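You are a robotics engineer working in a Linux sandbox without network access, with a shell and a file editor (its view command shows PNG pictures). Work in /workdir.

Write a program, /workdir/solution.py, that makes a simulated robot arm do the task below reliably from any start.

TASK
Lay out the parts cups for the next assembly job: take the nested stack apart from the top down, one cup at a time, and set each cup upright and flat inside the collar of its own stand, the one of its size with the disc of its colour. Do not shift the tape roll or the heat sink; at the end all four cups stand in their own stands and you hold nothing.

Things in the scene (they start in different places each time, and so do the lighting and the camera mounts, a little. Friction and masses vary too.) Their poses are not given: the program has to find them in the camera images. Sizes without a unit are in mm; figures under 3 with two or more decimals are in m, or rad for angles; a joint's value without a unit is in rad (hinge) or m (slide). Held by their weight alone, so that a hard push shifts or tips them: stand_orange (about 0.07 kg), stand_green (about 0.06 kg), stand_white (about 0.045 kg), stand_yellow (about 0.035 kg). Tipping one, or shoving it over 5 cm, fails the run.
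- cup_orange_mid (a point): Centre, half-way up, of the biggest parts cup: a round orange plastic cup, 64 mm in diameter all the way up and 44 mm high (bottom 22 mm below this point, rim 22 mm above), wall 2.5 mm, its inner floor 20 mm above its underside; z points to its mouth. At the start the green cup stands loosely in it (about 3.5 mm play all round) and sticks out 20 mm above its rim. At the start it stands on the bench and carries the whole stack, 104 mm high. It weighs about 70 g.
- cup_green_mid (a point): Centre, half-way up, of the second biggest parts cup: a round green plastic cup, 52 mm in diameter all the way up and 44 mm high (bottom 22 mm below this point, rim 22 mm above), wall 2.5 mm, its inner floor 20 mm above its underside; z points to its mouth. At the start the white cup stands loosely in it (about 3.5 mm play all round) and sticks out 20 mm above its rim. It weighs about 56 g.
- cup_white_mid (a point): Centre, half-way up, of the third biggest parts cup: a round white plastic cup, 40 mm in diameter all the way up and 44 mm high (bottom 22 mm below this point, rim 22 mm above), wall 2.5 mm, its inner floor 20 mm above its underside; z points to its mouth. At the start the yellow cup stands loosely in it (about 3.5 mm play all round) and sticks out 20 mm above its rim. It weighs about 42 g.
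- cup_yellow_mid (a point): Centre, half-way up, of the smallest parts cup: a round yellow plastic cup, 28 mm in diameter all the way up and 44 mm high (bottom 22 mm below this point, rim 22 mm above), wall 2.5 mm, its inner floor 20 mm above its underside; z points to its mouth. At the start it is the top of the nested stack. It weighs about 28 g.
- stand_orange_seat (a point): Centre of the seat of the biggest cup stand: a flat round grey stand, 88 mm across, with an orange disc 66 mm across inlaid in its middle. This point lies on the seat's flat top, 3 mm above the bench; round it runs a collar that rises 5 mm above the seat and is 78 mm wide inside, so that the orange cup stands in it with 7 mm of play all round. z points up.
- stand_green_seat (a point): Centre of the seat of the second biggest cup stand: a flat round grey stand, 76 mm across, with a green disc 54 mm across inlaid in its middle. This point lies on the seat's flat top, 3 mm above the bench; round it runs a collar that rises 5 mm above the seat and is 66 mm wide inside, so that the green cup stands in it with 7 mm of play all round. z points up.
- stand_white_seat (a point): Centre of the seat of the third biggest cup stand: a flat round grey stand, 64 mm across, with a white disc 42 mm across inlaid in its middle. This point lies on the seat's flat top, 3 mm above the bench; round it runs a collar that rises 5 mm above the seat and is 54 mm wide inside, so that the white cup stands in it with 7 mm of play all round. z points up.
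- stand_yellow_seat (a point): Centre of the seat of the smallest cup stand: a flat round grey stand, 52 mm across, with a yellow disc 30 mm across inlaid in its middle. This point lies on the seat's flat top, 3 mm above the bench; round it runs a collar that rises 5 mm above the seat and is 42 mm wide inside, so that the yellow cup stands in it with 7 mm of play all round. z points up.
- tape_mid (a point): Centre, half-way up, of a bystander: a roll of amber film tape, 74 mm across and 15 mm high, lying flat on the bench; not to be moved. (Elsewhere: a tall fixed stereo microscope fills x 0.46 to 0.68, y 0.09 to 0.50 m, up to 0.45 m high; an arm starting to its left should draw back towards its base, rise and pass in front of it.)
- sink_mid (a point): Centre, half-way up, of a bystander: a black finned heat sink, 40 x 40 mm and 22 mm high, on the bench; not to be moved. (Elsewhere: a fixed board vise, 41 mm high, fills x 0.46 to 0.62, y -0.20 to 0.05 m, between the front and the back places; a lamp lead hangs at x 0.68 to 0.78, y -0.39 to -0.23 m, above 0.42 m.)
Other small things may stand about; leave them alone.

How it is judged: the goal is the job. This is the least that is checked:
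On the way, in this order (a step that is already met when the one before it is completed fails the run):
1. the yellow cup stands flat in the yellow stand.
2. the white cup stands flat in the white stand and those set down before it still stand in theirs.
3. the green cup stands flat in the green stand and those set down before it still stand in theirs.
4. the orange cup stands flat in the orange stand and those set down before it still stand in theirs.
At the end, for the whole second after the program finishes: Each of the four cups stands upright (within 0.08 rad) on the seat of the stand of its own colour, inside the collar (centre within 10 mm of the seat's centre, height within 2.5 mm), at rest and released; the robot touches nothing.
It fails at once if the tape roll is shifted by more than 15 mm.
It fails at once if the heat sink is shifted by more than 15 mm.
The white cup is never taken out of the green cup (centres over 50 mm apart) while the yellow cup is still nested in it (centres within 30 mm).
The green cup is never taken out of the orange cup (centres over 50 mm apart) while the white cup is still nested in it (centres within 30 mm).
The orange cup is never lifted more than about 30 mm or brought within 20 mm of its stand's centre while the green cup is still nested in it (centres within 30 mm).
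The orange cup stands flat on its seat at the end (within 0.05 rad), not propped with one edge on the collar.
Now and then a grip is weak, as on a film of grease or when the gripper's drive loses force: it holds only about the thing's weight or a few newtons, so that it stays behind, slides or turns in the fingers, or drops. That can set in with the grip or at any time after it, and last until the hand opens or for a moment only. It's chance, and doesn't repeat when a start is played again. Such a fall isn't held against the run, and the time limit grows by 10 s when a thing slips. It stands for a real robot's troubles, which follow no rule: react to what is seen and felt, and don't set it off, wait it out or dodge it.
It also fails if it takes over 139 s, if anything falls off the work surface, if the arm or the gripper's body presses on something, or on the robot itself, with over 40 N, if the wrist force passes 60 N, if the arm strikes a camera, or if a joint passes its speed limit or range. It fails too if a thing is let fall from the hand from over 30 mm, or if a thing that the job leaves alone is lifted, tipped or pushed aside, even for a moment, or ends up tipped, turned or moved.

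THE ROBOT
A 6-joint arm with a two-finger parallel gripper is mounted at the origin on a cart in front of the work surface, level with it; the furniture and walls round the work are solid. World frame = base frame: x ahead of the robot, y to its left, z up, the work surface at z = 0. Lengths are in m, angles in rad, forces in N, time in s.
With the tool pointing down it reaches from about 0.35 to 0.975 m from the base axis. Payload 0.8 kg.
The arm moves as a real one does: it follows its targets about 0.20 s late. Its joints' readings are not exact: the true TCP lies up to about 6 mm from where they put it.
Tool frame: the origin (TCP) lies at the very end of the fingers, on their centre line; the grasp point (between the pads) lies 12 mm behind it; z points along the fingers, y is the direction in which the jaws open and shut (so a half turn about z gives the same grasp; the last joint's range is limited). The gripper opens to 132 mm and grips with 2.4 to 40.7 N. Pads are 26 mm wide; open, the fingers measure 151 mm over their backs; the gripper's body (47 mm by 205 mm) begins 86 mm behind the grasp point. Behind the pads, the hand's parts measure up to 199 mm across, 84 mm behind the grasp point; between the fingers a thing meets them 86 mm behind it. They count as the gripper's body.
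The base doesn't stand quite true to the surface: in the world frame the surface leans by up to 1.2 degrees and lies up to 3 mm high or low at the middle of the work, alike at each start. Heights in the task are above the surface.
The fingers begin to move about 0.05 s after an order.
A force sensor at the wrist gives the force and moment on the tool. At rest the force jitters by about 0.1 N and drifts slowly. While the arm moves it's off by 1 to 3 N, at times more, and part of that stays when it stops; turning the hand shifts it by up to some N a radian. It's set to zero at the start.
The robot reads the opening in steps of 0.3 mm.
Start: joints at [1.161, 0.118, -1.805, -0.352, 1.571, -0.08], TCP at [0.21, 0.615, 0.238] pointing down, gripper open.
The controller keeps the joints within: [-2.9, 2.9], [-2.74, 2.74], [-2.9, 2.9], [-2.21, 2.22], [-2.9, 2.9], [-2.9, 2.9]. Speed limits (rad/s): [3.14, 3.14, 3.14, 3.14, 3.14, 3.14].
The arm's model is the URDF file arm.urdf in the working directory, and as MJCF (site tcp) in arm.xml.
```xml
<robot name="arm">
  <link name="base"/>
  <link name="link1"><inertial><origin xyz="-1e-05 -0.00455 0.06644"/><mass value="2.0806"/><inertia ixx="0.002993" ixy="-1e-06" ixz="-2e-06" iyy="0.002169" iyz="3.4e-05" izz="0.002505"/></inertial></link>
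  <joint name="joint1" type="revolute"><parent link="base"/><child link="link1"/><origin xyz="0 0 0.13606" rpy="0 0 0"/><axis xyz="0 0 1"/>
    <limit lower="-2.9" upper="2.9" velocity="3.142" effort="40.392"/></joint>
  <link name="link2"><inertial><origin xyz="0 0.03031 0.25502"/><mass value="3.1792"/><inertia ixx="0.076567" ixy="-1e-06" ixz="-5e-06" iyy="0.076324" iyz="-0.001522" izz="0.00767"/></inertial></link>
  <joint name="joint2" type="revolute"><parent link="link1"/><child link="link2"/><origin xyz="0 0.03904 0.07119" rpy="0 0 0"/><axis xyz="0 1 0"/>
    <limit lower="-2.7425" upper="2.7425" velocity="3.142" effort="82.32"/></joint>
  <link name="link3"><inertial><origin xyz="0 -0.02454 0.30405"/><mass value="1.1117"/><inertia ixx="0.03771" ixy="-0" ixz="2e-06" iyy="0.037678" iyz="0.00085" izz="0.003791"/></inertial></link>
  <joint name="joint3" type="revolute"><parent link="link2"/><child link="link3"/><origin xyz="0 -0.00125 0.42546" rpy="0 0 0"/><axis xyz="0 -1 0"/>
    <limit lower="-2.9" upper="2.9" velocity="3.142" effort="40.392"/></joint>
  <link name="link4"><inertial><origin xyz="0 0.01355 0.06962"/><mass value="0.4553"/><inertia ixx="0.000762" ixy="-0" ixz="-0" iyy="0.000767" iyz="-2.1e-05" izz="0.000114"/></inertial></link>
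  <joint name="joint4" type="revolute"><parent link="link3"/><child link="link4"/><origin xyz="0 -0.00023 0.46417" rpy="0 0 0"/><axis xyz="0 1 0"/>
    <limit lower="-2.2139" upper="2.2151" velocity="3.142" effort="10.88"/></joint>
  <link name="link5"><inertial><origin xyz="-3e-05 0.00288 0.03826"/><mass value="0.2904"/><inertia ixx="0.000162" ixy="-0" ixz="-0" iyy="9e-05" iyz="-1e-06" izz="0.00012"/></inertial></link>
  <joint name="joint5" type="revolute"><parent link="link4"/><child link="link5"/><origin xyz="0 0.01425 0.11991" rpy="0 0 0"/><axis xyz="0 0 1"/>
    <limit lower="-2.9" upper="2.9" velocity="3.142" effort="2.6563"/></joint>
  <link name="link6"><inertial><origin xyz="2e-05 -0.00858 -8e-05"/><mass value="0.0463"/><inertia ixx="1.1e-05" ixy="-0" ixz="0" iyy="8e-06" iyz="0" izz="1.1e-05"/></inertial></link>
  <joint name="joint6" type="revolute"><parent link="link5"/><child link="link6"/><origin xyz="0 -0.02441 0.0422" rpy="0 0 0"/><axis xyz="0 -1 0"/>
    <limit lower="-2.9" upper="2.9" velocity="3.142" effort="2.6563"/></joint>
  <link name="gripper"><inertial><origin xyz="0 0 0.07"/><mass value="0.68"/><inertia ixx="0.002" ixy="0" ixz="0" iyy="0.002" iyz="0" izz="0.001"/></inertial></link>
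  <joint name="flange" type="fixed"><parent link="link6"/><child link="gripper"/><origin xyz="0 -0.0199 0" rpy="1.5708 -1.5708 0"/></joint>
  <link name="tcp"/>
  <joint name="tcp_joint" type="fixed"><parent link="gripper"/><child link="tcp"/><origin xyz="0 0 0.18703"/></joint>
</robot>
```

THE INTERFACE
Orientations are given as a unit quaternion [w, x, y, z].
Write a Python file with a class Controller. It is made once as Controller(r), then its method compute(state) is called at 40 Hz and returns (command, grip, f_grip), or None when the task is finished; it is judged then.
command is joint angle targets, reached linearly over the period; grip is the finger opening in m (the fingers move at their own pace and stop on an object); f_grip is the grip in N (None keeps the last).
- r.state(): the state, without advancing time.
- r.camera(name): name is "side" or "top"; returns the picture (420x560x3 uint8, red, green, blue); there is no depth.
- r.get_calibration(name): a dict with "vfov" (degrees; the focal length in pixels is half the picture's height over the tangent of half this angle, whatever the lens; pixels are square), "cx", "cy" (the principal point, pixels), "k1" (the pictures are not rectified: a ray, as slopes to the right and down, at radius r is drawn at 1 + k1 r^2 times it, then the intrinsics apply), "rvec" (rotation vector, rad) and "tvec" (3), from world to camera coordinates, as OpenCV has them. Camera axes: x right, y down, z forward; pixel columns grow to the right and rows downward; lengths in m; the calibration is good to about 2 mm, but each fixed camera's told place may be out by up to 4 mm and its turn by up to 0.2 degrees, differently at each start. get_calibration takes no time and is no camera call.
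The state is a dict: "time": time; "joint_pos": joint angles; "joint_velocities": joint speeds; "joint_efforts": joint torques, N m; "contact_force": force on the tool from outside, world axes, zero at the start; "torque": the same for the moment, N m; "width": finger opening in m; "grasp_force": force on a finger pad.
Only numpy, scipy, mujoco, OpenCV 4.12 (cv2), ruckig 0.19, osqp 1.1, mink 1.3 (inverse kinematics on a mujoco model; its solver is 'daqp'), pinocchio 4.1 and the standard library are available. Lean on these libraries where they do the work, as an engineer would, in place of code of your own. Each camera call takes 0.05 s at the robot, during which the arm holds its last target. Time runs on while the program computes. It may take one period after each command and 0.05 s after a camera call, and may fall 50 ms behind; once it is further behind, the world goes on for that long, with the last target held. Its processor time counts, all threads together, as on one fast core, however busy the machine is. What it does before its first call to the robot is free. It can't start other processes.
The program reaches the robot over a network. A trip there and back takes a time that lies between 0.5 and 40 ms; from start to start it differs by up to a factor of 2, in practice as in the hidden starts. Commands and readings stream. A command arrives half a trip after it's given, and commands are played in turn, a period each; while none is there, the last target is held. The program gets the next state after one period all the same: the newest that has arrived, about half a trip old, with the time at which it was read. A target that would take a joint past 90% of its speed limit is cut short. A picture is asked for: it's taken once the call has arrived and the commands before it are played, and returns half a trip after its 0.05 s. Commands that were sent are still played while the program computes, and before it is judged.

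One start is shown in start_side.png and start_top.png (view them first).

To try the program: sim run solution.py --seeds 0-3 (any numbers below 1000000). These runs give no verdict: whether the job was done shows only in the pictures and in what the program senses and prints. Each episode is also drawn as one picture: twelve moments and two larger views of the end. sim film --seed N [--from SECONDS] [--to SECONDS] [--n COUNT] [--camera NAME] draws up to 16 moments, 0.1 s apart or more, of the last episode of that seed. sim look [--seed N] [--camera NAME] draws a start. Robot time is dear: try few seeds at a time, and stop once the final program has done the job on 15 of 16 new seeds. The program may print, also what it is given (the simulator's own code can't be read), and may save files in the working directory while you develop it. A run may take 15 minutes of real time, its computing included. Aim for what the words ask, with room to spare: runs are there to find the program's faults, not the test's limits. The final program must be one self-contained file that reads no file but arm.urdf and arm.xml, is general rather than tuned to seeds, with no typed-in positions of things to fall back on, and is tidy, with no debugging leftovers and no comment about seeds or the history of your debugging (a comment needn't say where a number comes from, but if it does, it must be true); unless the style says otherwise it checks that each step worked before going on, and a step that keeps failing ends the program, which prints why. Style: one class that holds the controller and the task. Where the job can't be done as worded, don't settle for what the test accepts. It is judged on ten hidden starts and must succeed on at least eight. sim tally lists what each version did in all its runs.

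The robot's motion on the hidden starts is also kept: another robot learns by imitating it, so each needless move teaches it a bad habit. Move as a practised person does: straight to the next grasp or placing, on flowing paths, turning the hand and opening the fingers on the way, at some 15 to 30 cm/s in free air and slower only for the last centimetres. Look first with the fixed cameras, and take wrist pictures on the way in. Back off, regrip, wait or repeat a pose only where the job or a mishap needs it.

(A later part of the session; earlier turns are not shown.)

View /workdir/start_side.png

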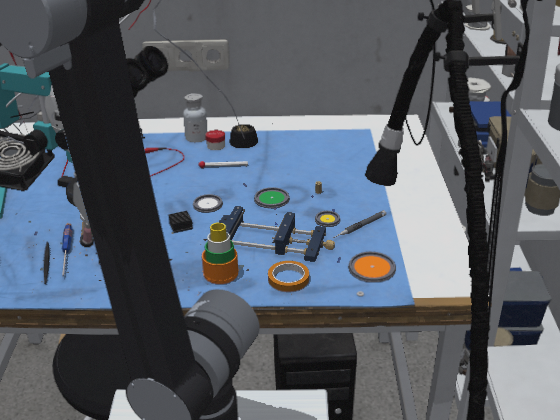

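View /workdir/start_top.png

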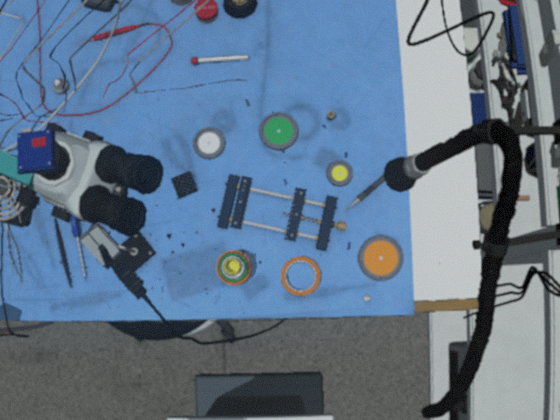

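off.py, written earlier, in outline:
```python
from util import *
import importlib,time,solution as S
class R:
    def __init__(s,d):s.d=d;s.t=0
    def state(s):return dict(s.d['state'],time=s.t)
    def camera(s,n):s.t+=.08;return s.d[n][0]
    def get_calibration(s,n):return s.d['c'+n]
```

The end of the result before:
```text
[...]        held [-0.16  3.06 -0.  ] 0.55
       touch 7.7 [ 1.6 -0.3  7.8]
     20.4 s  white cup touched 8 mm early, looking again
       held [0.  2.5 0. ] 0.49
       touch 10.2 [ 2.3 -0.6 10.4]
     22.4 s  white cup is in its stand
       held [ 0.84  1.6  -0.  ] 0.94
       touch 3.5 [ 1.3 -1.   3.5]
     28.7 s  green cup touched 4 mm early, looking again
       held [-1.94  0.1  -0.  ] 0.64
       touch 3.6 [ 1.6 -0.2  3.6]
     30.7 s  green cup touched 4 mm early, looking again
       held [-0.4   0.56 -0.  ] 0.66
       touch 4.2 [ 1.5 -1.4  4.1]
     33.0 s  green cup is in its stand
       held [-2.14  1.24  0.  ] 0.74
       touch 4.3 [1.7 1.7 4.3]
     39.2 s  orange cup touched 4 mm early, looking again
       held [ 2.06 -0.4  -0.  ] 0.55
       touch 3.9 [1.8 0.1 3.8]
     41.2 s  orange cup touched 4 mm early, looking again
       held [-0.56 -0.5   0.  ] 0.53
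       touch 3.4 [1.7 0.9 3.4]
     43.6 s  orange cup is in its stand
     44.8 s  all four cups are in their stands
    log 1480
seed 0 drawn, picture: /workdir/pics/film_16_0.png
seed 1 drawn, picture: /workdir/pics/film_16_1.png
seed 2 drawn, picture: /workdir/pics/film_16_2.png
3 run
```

```bash
cd /workdir; cat > ana.py <<'E'
from off import *
import sys
def load(i):return pickle.load(open(f'/workdir/runs/r{i}.pkl','rb'))
def ctl(V,zero,cal):
    d={'state':V['before'],'ctop':cal['top'],'cside':cal['side'],V['name']:[V['image']]}
    c=S.Controller(R(d));c.zero=zero;c.cameras=V['cameras']
    for k in('cups','seats','clutter','held','done'):setattr(c,k,V[k])
    v=c.snap(V['name']);v.q=V['q'];c.q=V['q'].copy();return c,v
def sheet(i,fn):
    L,VV,zero,cal=load(i);out=[]
    for V in VV[2:-2]:
        c,v=ctl(V,zero,cal);p,Rm=c.forward(v.q)
        o=(c.project(v.camera,p-[0,0,.02 if V['name']=='side' else -.1])-[35,35]).astype(int)
        im=cv2.resize(v.image[o[1]:o[1]+70,o[0]:o[0]+70,::-1],None,fx=5,fy=5,interpolation=cv2.INTER_NEAREST)
        im=(255*(im/255)**.7).astype(np.uint8)
        if c.held:b,a=c.held_pose(p,Rm);circ(c,v.camera,im,b,a,S.RADIUS[c.held.name],.044,(0,0,255),5,o)
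        dq=c.forward(V['after']['joint_pos']-zero)[0]-c.forward(V['before']['joint_pos']-zero)[0]
        cv2.putText(im,'%.2f +%.3f %s'%(V['before']['time'],V['after']['time']-V['before']['time'],(dq*1e3).round(1)),(2,14),0,.45,(0,255,255));out.append(im)
    while len(out)%5:out.append(0*out[0])
    cv2.imwrite(fn,np.vstack([np.hstack(out[k:k+5]) for k in range(0,len(out),5)]))
def curves(i,fn,a=0,b=999):
    L,VV,zero,cal=load(i);L=[l for l in L if a<l[0]['time']<b];t=np.array([l[0]['time'] for l in L]);P=np.array([l[3] for l in L]);C=np.array([l[1] for l in L])
    g=lambda k:np.array([l[0][k] for l in L])
    plot(t,[('z',np.c_[P[:,2],C[:,2]],0,.16),('xy err',P[:,:2]-C[:,:2],-.01,.01),('speed',np.linalg.norm(np.gradient(P,t,axis=0),axis=1),0,.32),('F',g('contact_force'),-6,6),('w',np.c_[g('width'),[l[2] for l in L],g('grasp_force')/200],0,.1)],fn,H=230)
E
python -c "
from ana import *
sheet(1480,'a.png');sheet(1477,'b.png');curves(1477,'c.png')"
```

View /workdir/a.png

View /workdir/b.png

View /workdir/c.png

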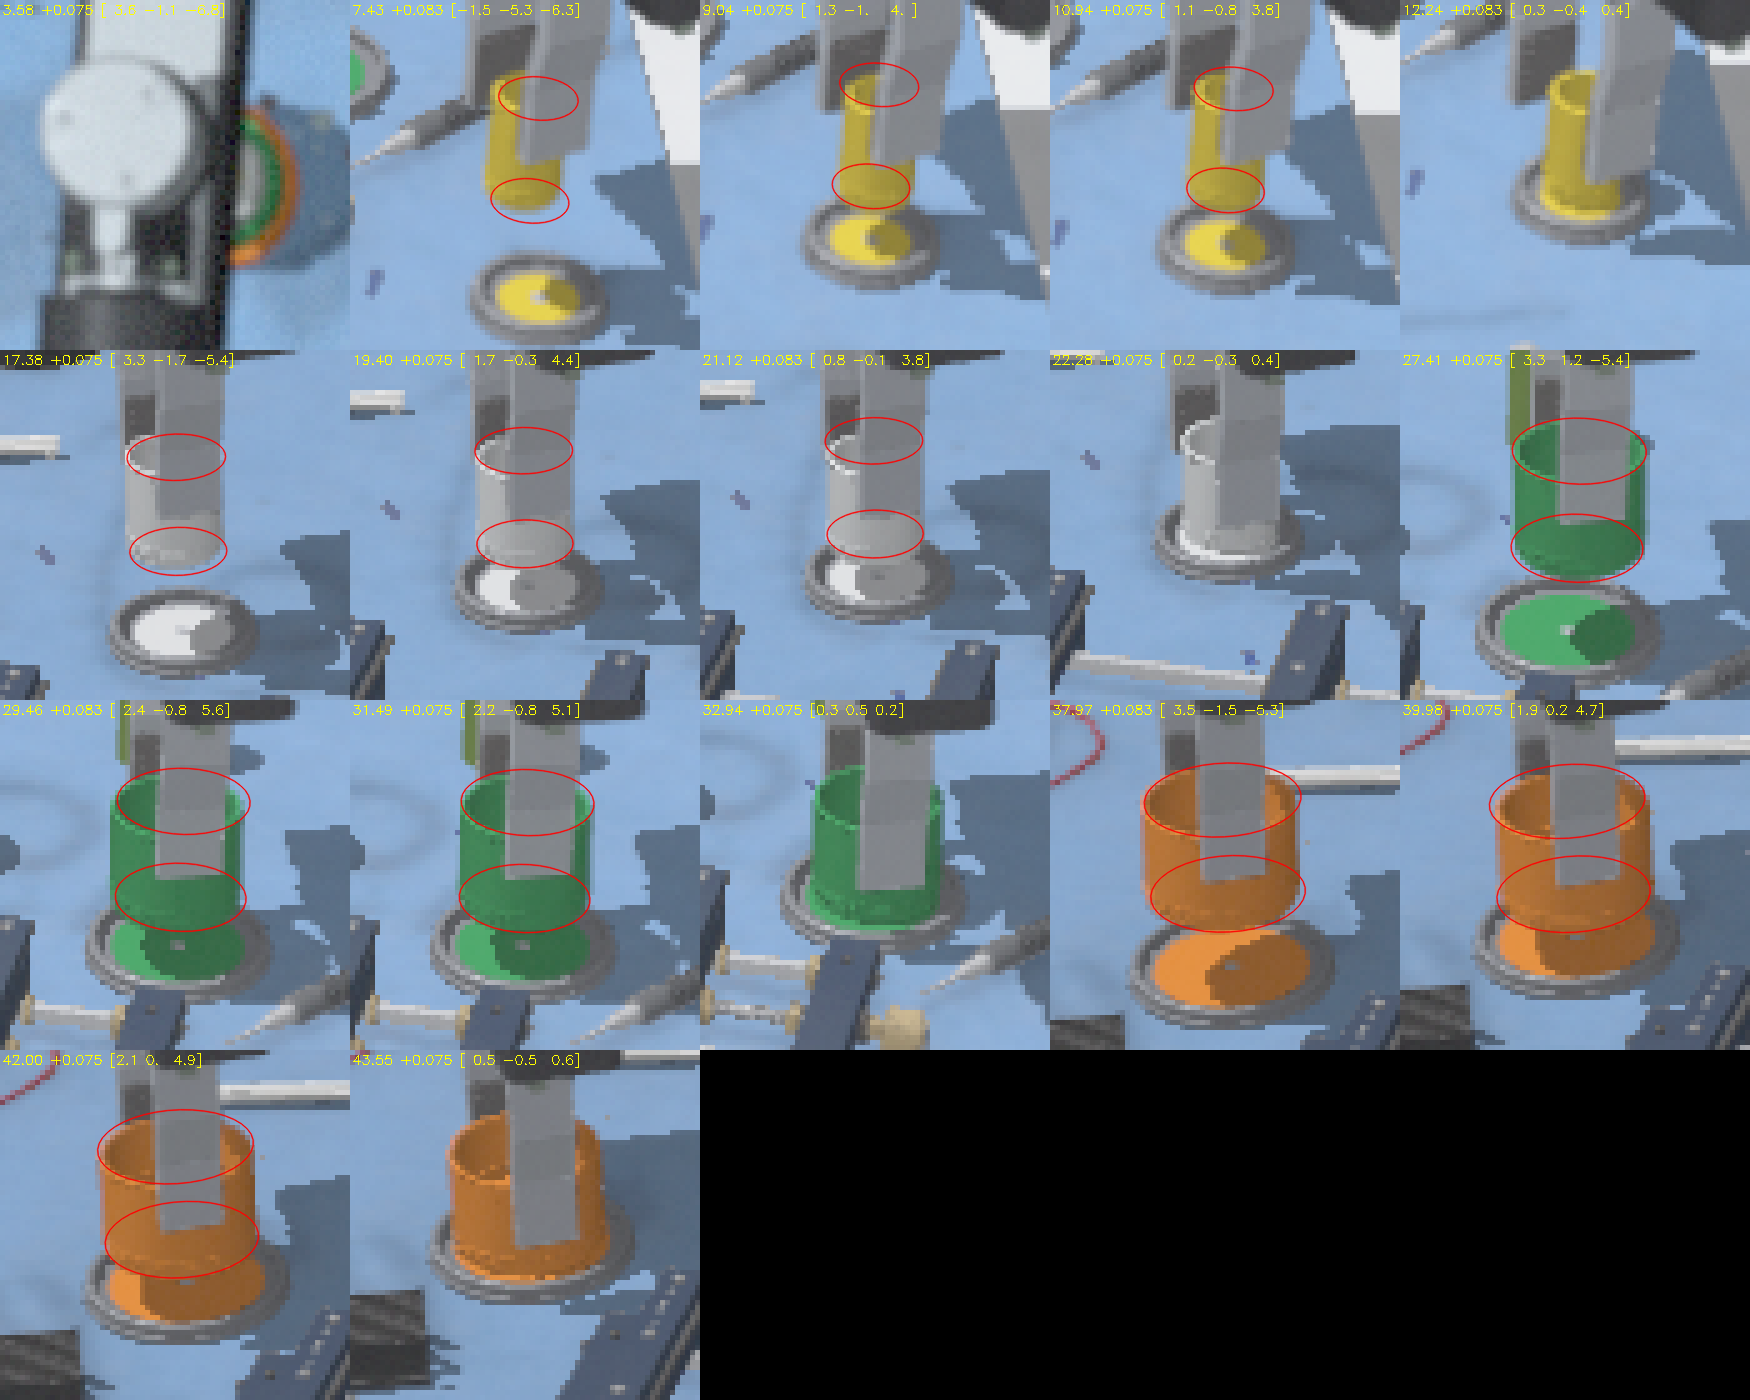

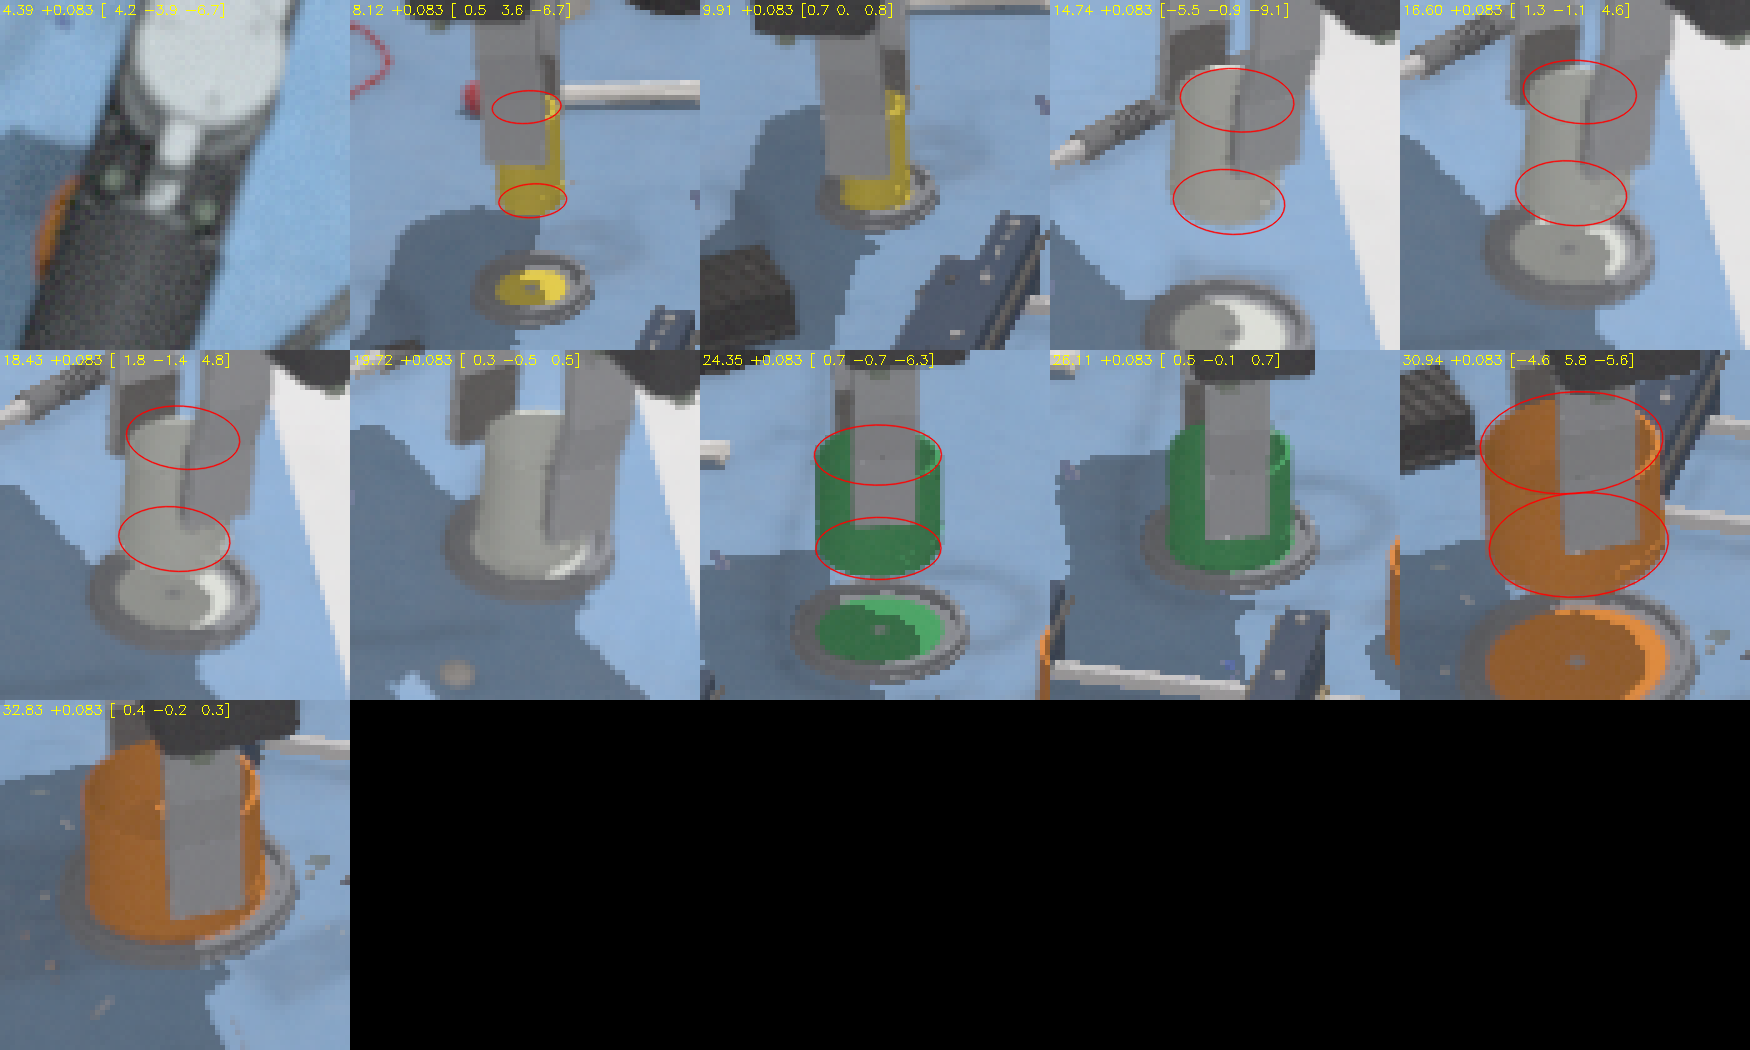

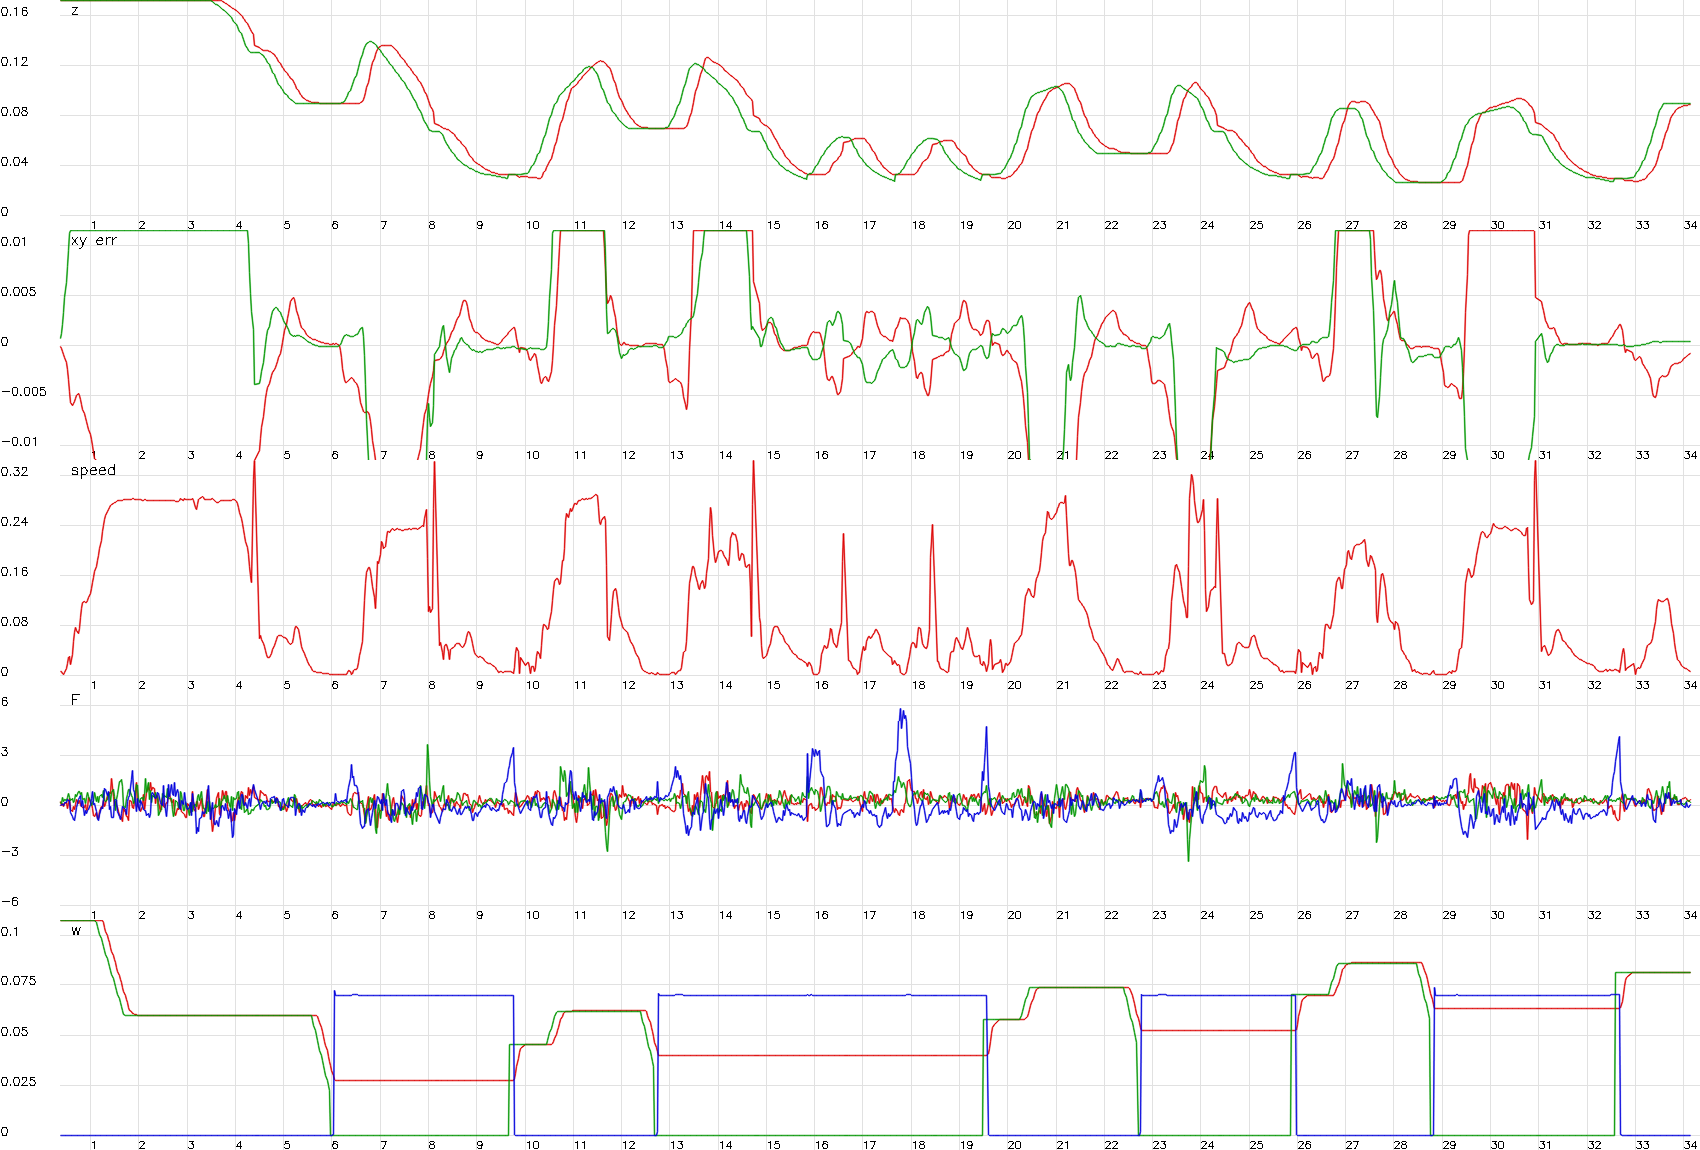

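```bash
cd /workdir; cat >> ana.py <<'E'
def qat(L,V,zero,t):
    S_=sorted([l[0] for l in L]+[V['before'],V['after']],key=lambda s:s['time']);T=[s['time'] for s in S_];Q=np.array([s['joint_pos'] for s in S_])
    return np.array([np.interp(t,T,q) for q in Q.T])-zero
def final(ids,fn):
    rows=[]
    for i in ids:
        L,VV,zero,cal=load(i);row=[]
        for V in VV[-2:]:
            c,v=ctl(V,zero,cal)
            for n in S.RADIUS:
                o=(c.project(v.camera,c.seats[n]+[0,0,.02])-[32,32]).astype(int)
                im=cv2.resize(v.image[o[1]:o[1]+64,o[0]:o[0]+64,::-1],None,fx=3.5,fy=3.5,interpolation=cv2.INTER_CUBIC);row.append((255*(im/255)**.8).astype(np.uint8))
        cv2.putText(row[0],str(i),(2,14),0,.5,(0,255,255));rows.append(np.hstack(row))
    cv2.imwrite(fn,np.vstack(rows))
E
python - <<'E'
from ana import *
import copy
for i in(1478,1477,1480):
    L,VV,zero,cal=load(i);seen={}
    for V in VV[2:-2]:
        if V['name']=='top':
            c,v=ctl(V,zero,cal);o=[]
            for lat in(0.05,.08,.11,.14):v.q=qat(L,V,zero,V['after']['time']-lat);x,q=c.find_hand(v);o.append((x[:2]*1e3).round(1).tolist()+[round(float(q),2)])
            print('hand',o)
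        if V['held']:
            h=seen.setdefault(V['held'].name,V['held']);o=[]
            for lat in(0.05,.08,.11,.14):
                c,v=ctl(V,zero,cal);c.held=copy.deepcopy(h);v.q=qat(L,V,zero,V['after']['time']-lat);c.snap=lambda n:v;x,q=c.look_at_held();o.append((x*[1e3,1e3,1]).round(1).tolist()[:2])
            print(i,h.name,o)
final([1478,1477,1480],'a.png');curves(1480,'c.png',33,46)
E
```

View /workdir/a.png

View /workdir/c.png

```text
hand [[3.6, 2.3, 0.32], [4.3, 0.7, 0.32], [5.2, -1.5, 0.32], [6.2, -4.7, 0.32]]
1478 yellow [[-0.2, 1.6], [-1.5, -0.2], [-2.5, -1.7], [-1.7, -3.6]]
hand [[-2.2, 7.5, 0.16], [-1.4, 6.5, 0.15], [0.3, 4.7, 0.15], [2.1, 2.0, 0.14]]
1477 yellow [[-0.2, 1.0], [-1.5, -0.9], [-3.1, -3.6], [-5.2, -5.6]]
1477 white [[-2.5, 4.8], [-1.7, -0.2], [-2.7, -2.7], [-2.7, -4.4]]
1477 white [[-0.8, 6.0], [-0.6, 2.2], [0.0, 5.0], [0.8, 6.2]]
1477 white [[-0.2, 3.7], [0.2, 5.8], [0.2, 3.9], [0.7, 0.6]]
1477 green [[0.0, 1.4], [0.2, -0.7], [-0.3, -2.8], [-3.3, -4.4]]
1477 orange [[-0.6, 0.0], [-3.1, -2.3], [-5.2, -5.9], [-6.7, -9.8]]
hand [[1.5, 2.8, 0.33], [2.8, 2.2, 0.33], [4.3, 1.3, 0.33], [6.8, 0.3, 0.33]]
1480 yellow [[-3.7, 7.2], [-1.3, 3.7], [-1.0, 2.0], [-1.0, 0.8]]
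1480 yellow [[-1.3, 3.3], [-0.8, 5.4], [-1.1, -15.0], [-0.9, -12.7]]
1480 yellow [[-1.3, 4.3], [-1.0, 6.2], [-0.6, 8.7], [1.8, -15.6]]
1480 white [[-1.7, 4.1], [-0.6, 2.7], [0.0, 1.2], [1.1, 0.0]]
1480 white [[-1.7, 7.2], [-1.7, 9.1], [-1.7, 8.1], [-1.4, 9.0]]
1480 white [[-1.7, 4.5], [-1.5, 6.4], [-1.7, 7.4], [-1.6, 7.8]]
1480 green [[0.8, 1.6], [0.8, 0.2], [4.6, -1.5], [7.9, -2.9]]
1480 green [[-1.9, 0.3], [-1.7, 2.8], [-0.6, 6.8], [1.0, -14.8]]
1480 green [[-1.5, 2.4], [-1.2, 5.1], [-1.2, -16.6], [-0.8, -14.4]]
1480 orange [[-2.1, 1.2], [-1.4, 0.3], [-3.3, -0.7], [-5.6, -1.7]]
1480 orange [[0.0, 0.6], [0.0, 2.8], [-1.7, -17.1], [-1.9, -16.2]]
1480 orange [[-0.6, 0.0], [-0.4, 1.8], [0.8, -17.1], [0.8, -16.6]]
```

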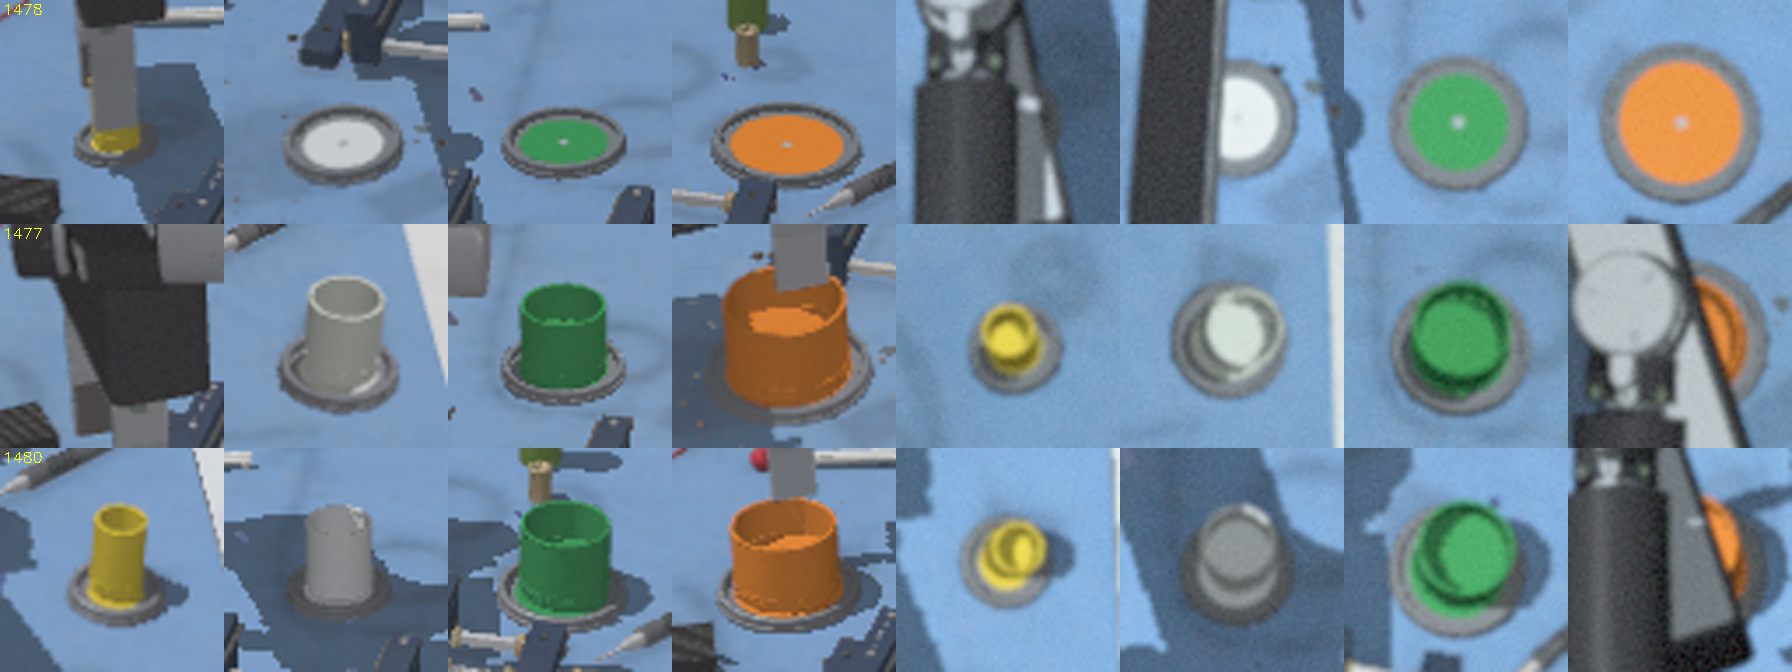

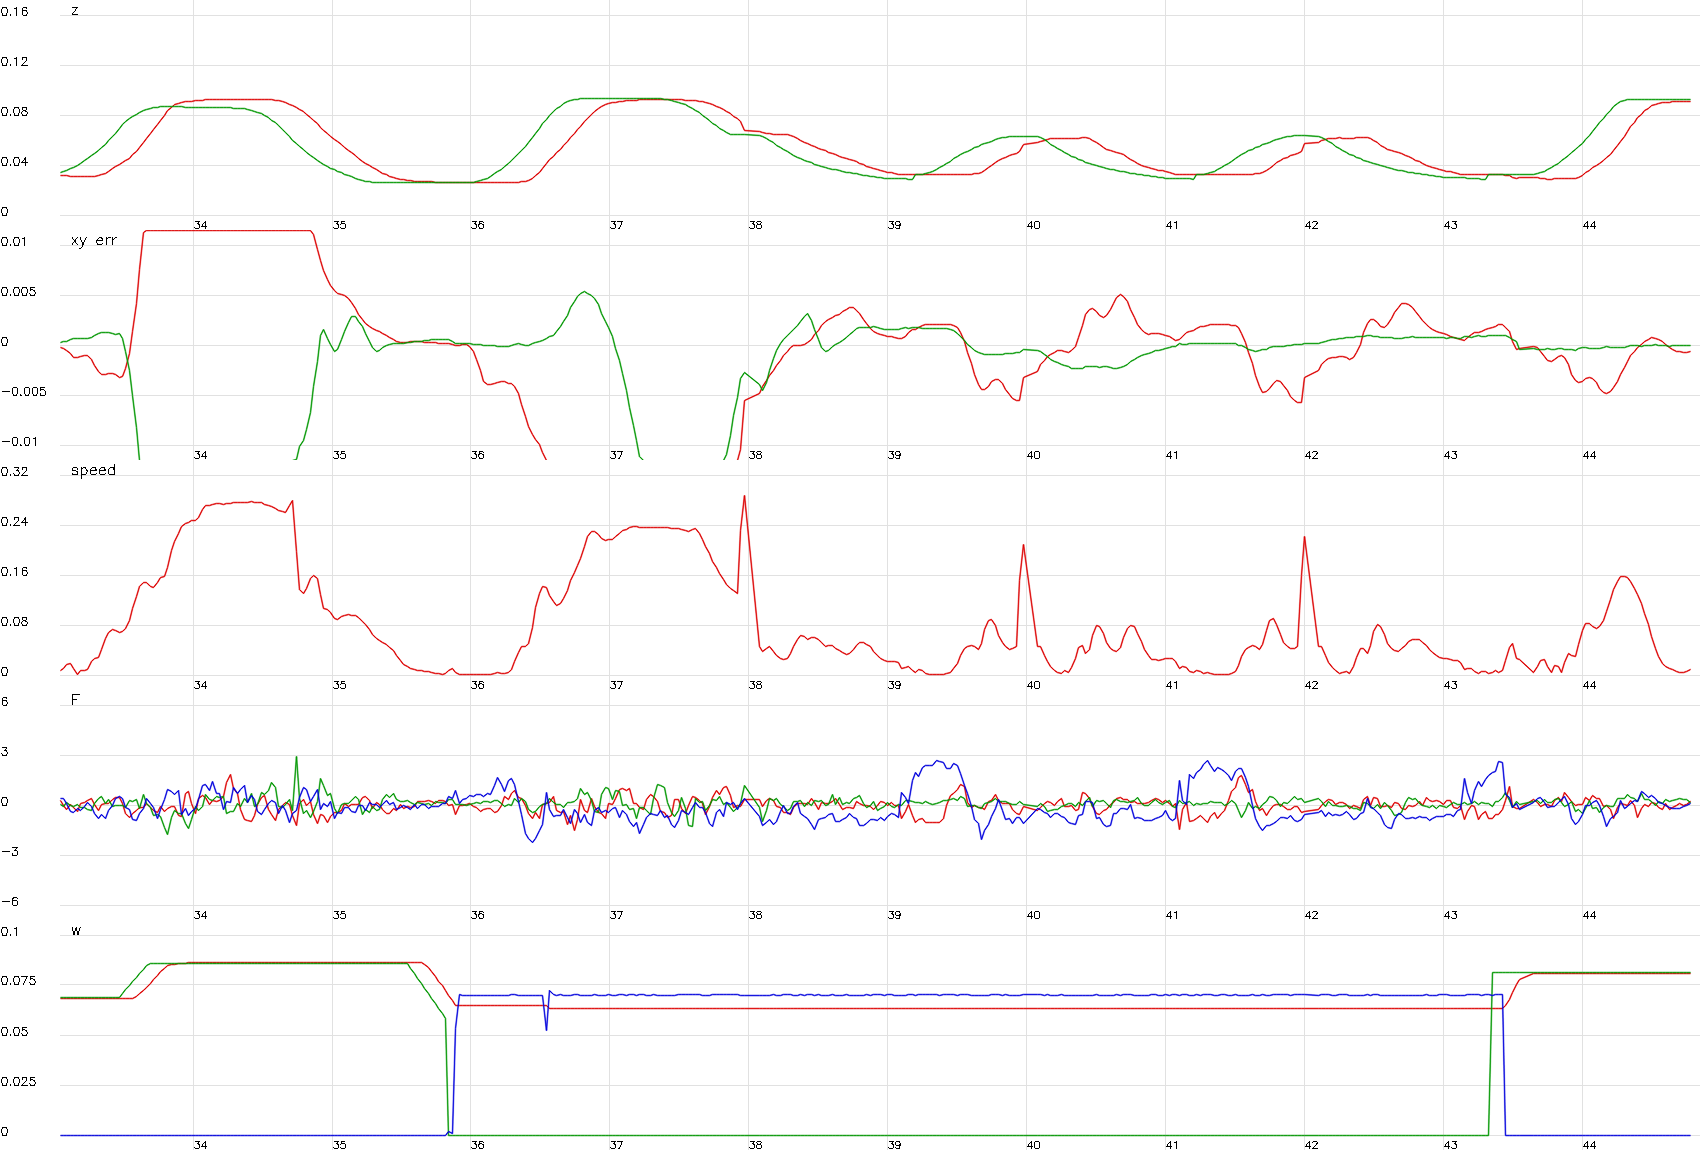

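```bash
cd /workdir; cat >> ana.py <<'E'
def errors(i):
    L,VV,zero,cal=load(i);c,side=ctl(VV[-2],zero,cal);c2,top=ctl(VV[-1],zero,cal);o=[]
    for n,r in S.RADIUS.items():
        a,qa=c.fit_upright([top],n if n!='white' else 'bright',c.seats[n]+[0,0,.04],r+.0005,.004,.009)
        b,qb=c.fit_upright([side],n,c.seats[n]+[0,0,.016],r,.028,.012,ends=(1,))
        o.append('%s top%s %.2f side%s %.2f'%(n[0],((a-c.seats[n])[:2]*1e3).round(1),qa,((b-c.seats[n])[:2]*1e3).round(1),qb))
    x,q=c2.find_hand(top);print(i,'hand',(x*1e3).round(1)[:2],round(float(q),2),'|',' | '.join(o))
E
python - <<'E'
from ana import *
ims=[]
for i in(1478,1477,1480):
    errors(i);L,VV,zero,cal=load(i)
    for V in(VV[2],VV[-1]):
        c,v=ctl(V,zero,cal);x,q=c.find_hand(v);p,Rm=c.forward(v.q)
        X,Y=np.meshgrid(np.arange(-.06,.06,.0004),np.arange(-.13,.13,.0004))
        u=c.project(v.camera,p+x+np.stack([X,Y,0*X-.182],-1)@Rm.T).astype(np.float32)
        im=cv2.remap(v.image[...,::-1].copy(),u[...,0],u[...,1],cv2.INTER_CUBIC)
        for x in(-.021,.021):cv2.line(im,(int((x+.06)/.0004),0),(int((x+.06)/.0004),700),(0,0,255))
        for y in(-.1005,.1005):cv2.line(im,(0,int((y+.13)/.0004)),(300,int((y+.13)/.0004)),(0,0,255))
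        ims.append(im)
cv2.imwrite('a.png',np.hstack(ims))
E
```

View /workdir/a.png

```text
1478 hand [-0.8  1.3] 0.17 | y top[-12.2 -12.2] 0.00 side[-2.2  3.4] 0.08 | w top[-2.1 -3.6] 0.23 side[-11.8  -5.8] 0.09 | g top[-9.2  0.1] 0.92 side[-9.  -8.5] 0.05 | o top[-7.3  4.4] 0.92 side[-7.6 -9.6] 0.05
1477 hand [-0.6 -1.2] 0.31 | y top[-9.6 -3.4] 0.58 side[-15. -15.] 0.00 | w top[-3.7  3.9] 0.13 side[ 3.9 -1.8] 0.95 | g top[-9.4  0.5] 0.55 side[ 2.8 -0.4] 0.95 | o top[-0.7 -2.8] 0.33 side[ 0.  -0.4] 0.75
1480 hand [2.2 1.9] 0.18 | y top[ 5.8 -1.9] 0.55 side[ 5.3 -1.2] 0.93 | w top[-8.1 -0.3] 0.12 side[ 7.6 -0.6] 0.94 | g top[ 2.7 -1.5] 0.56 side[ 4.9 -1.3] 0.92 | o top[-1.3 -4.6] 0.24 side[4.6 1.1] 0.94
```

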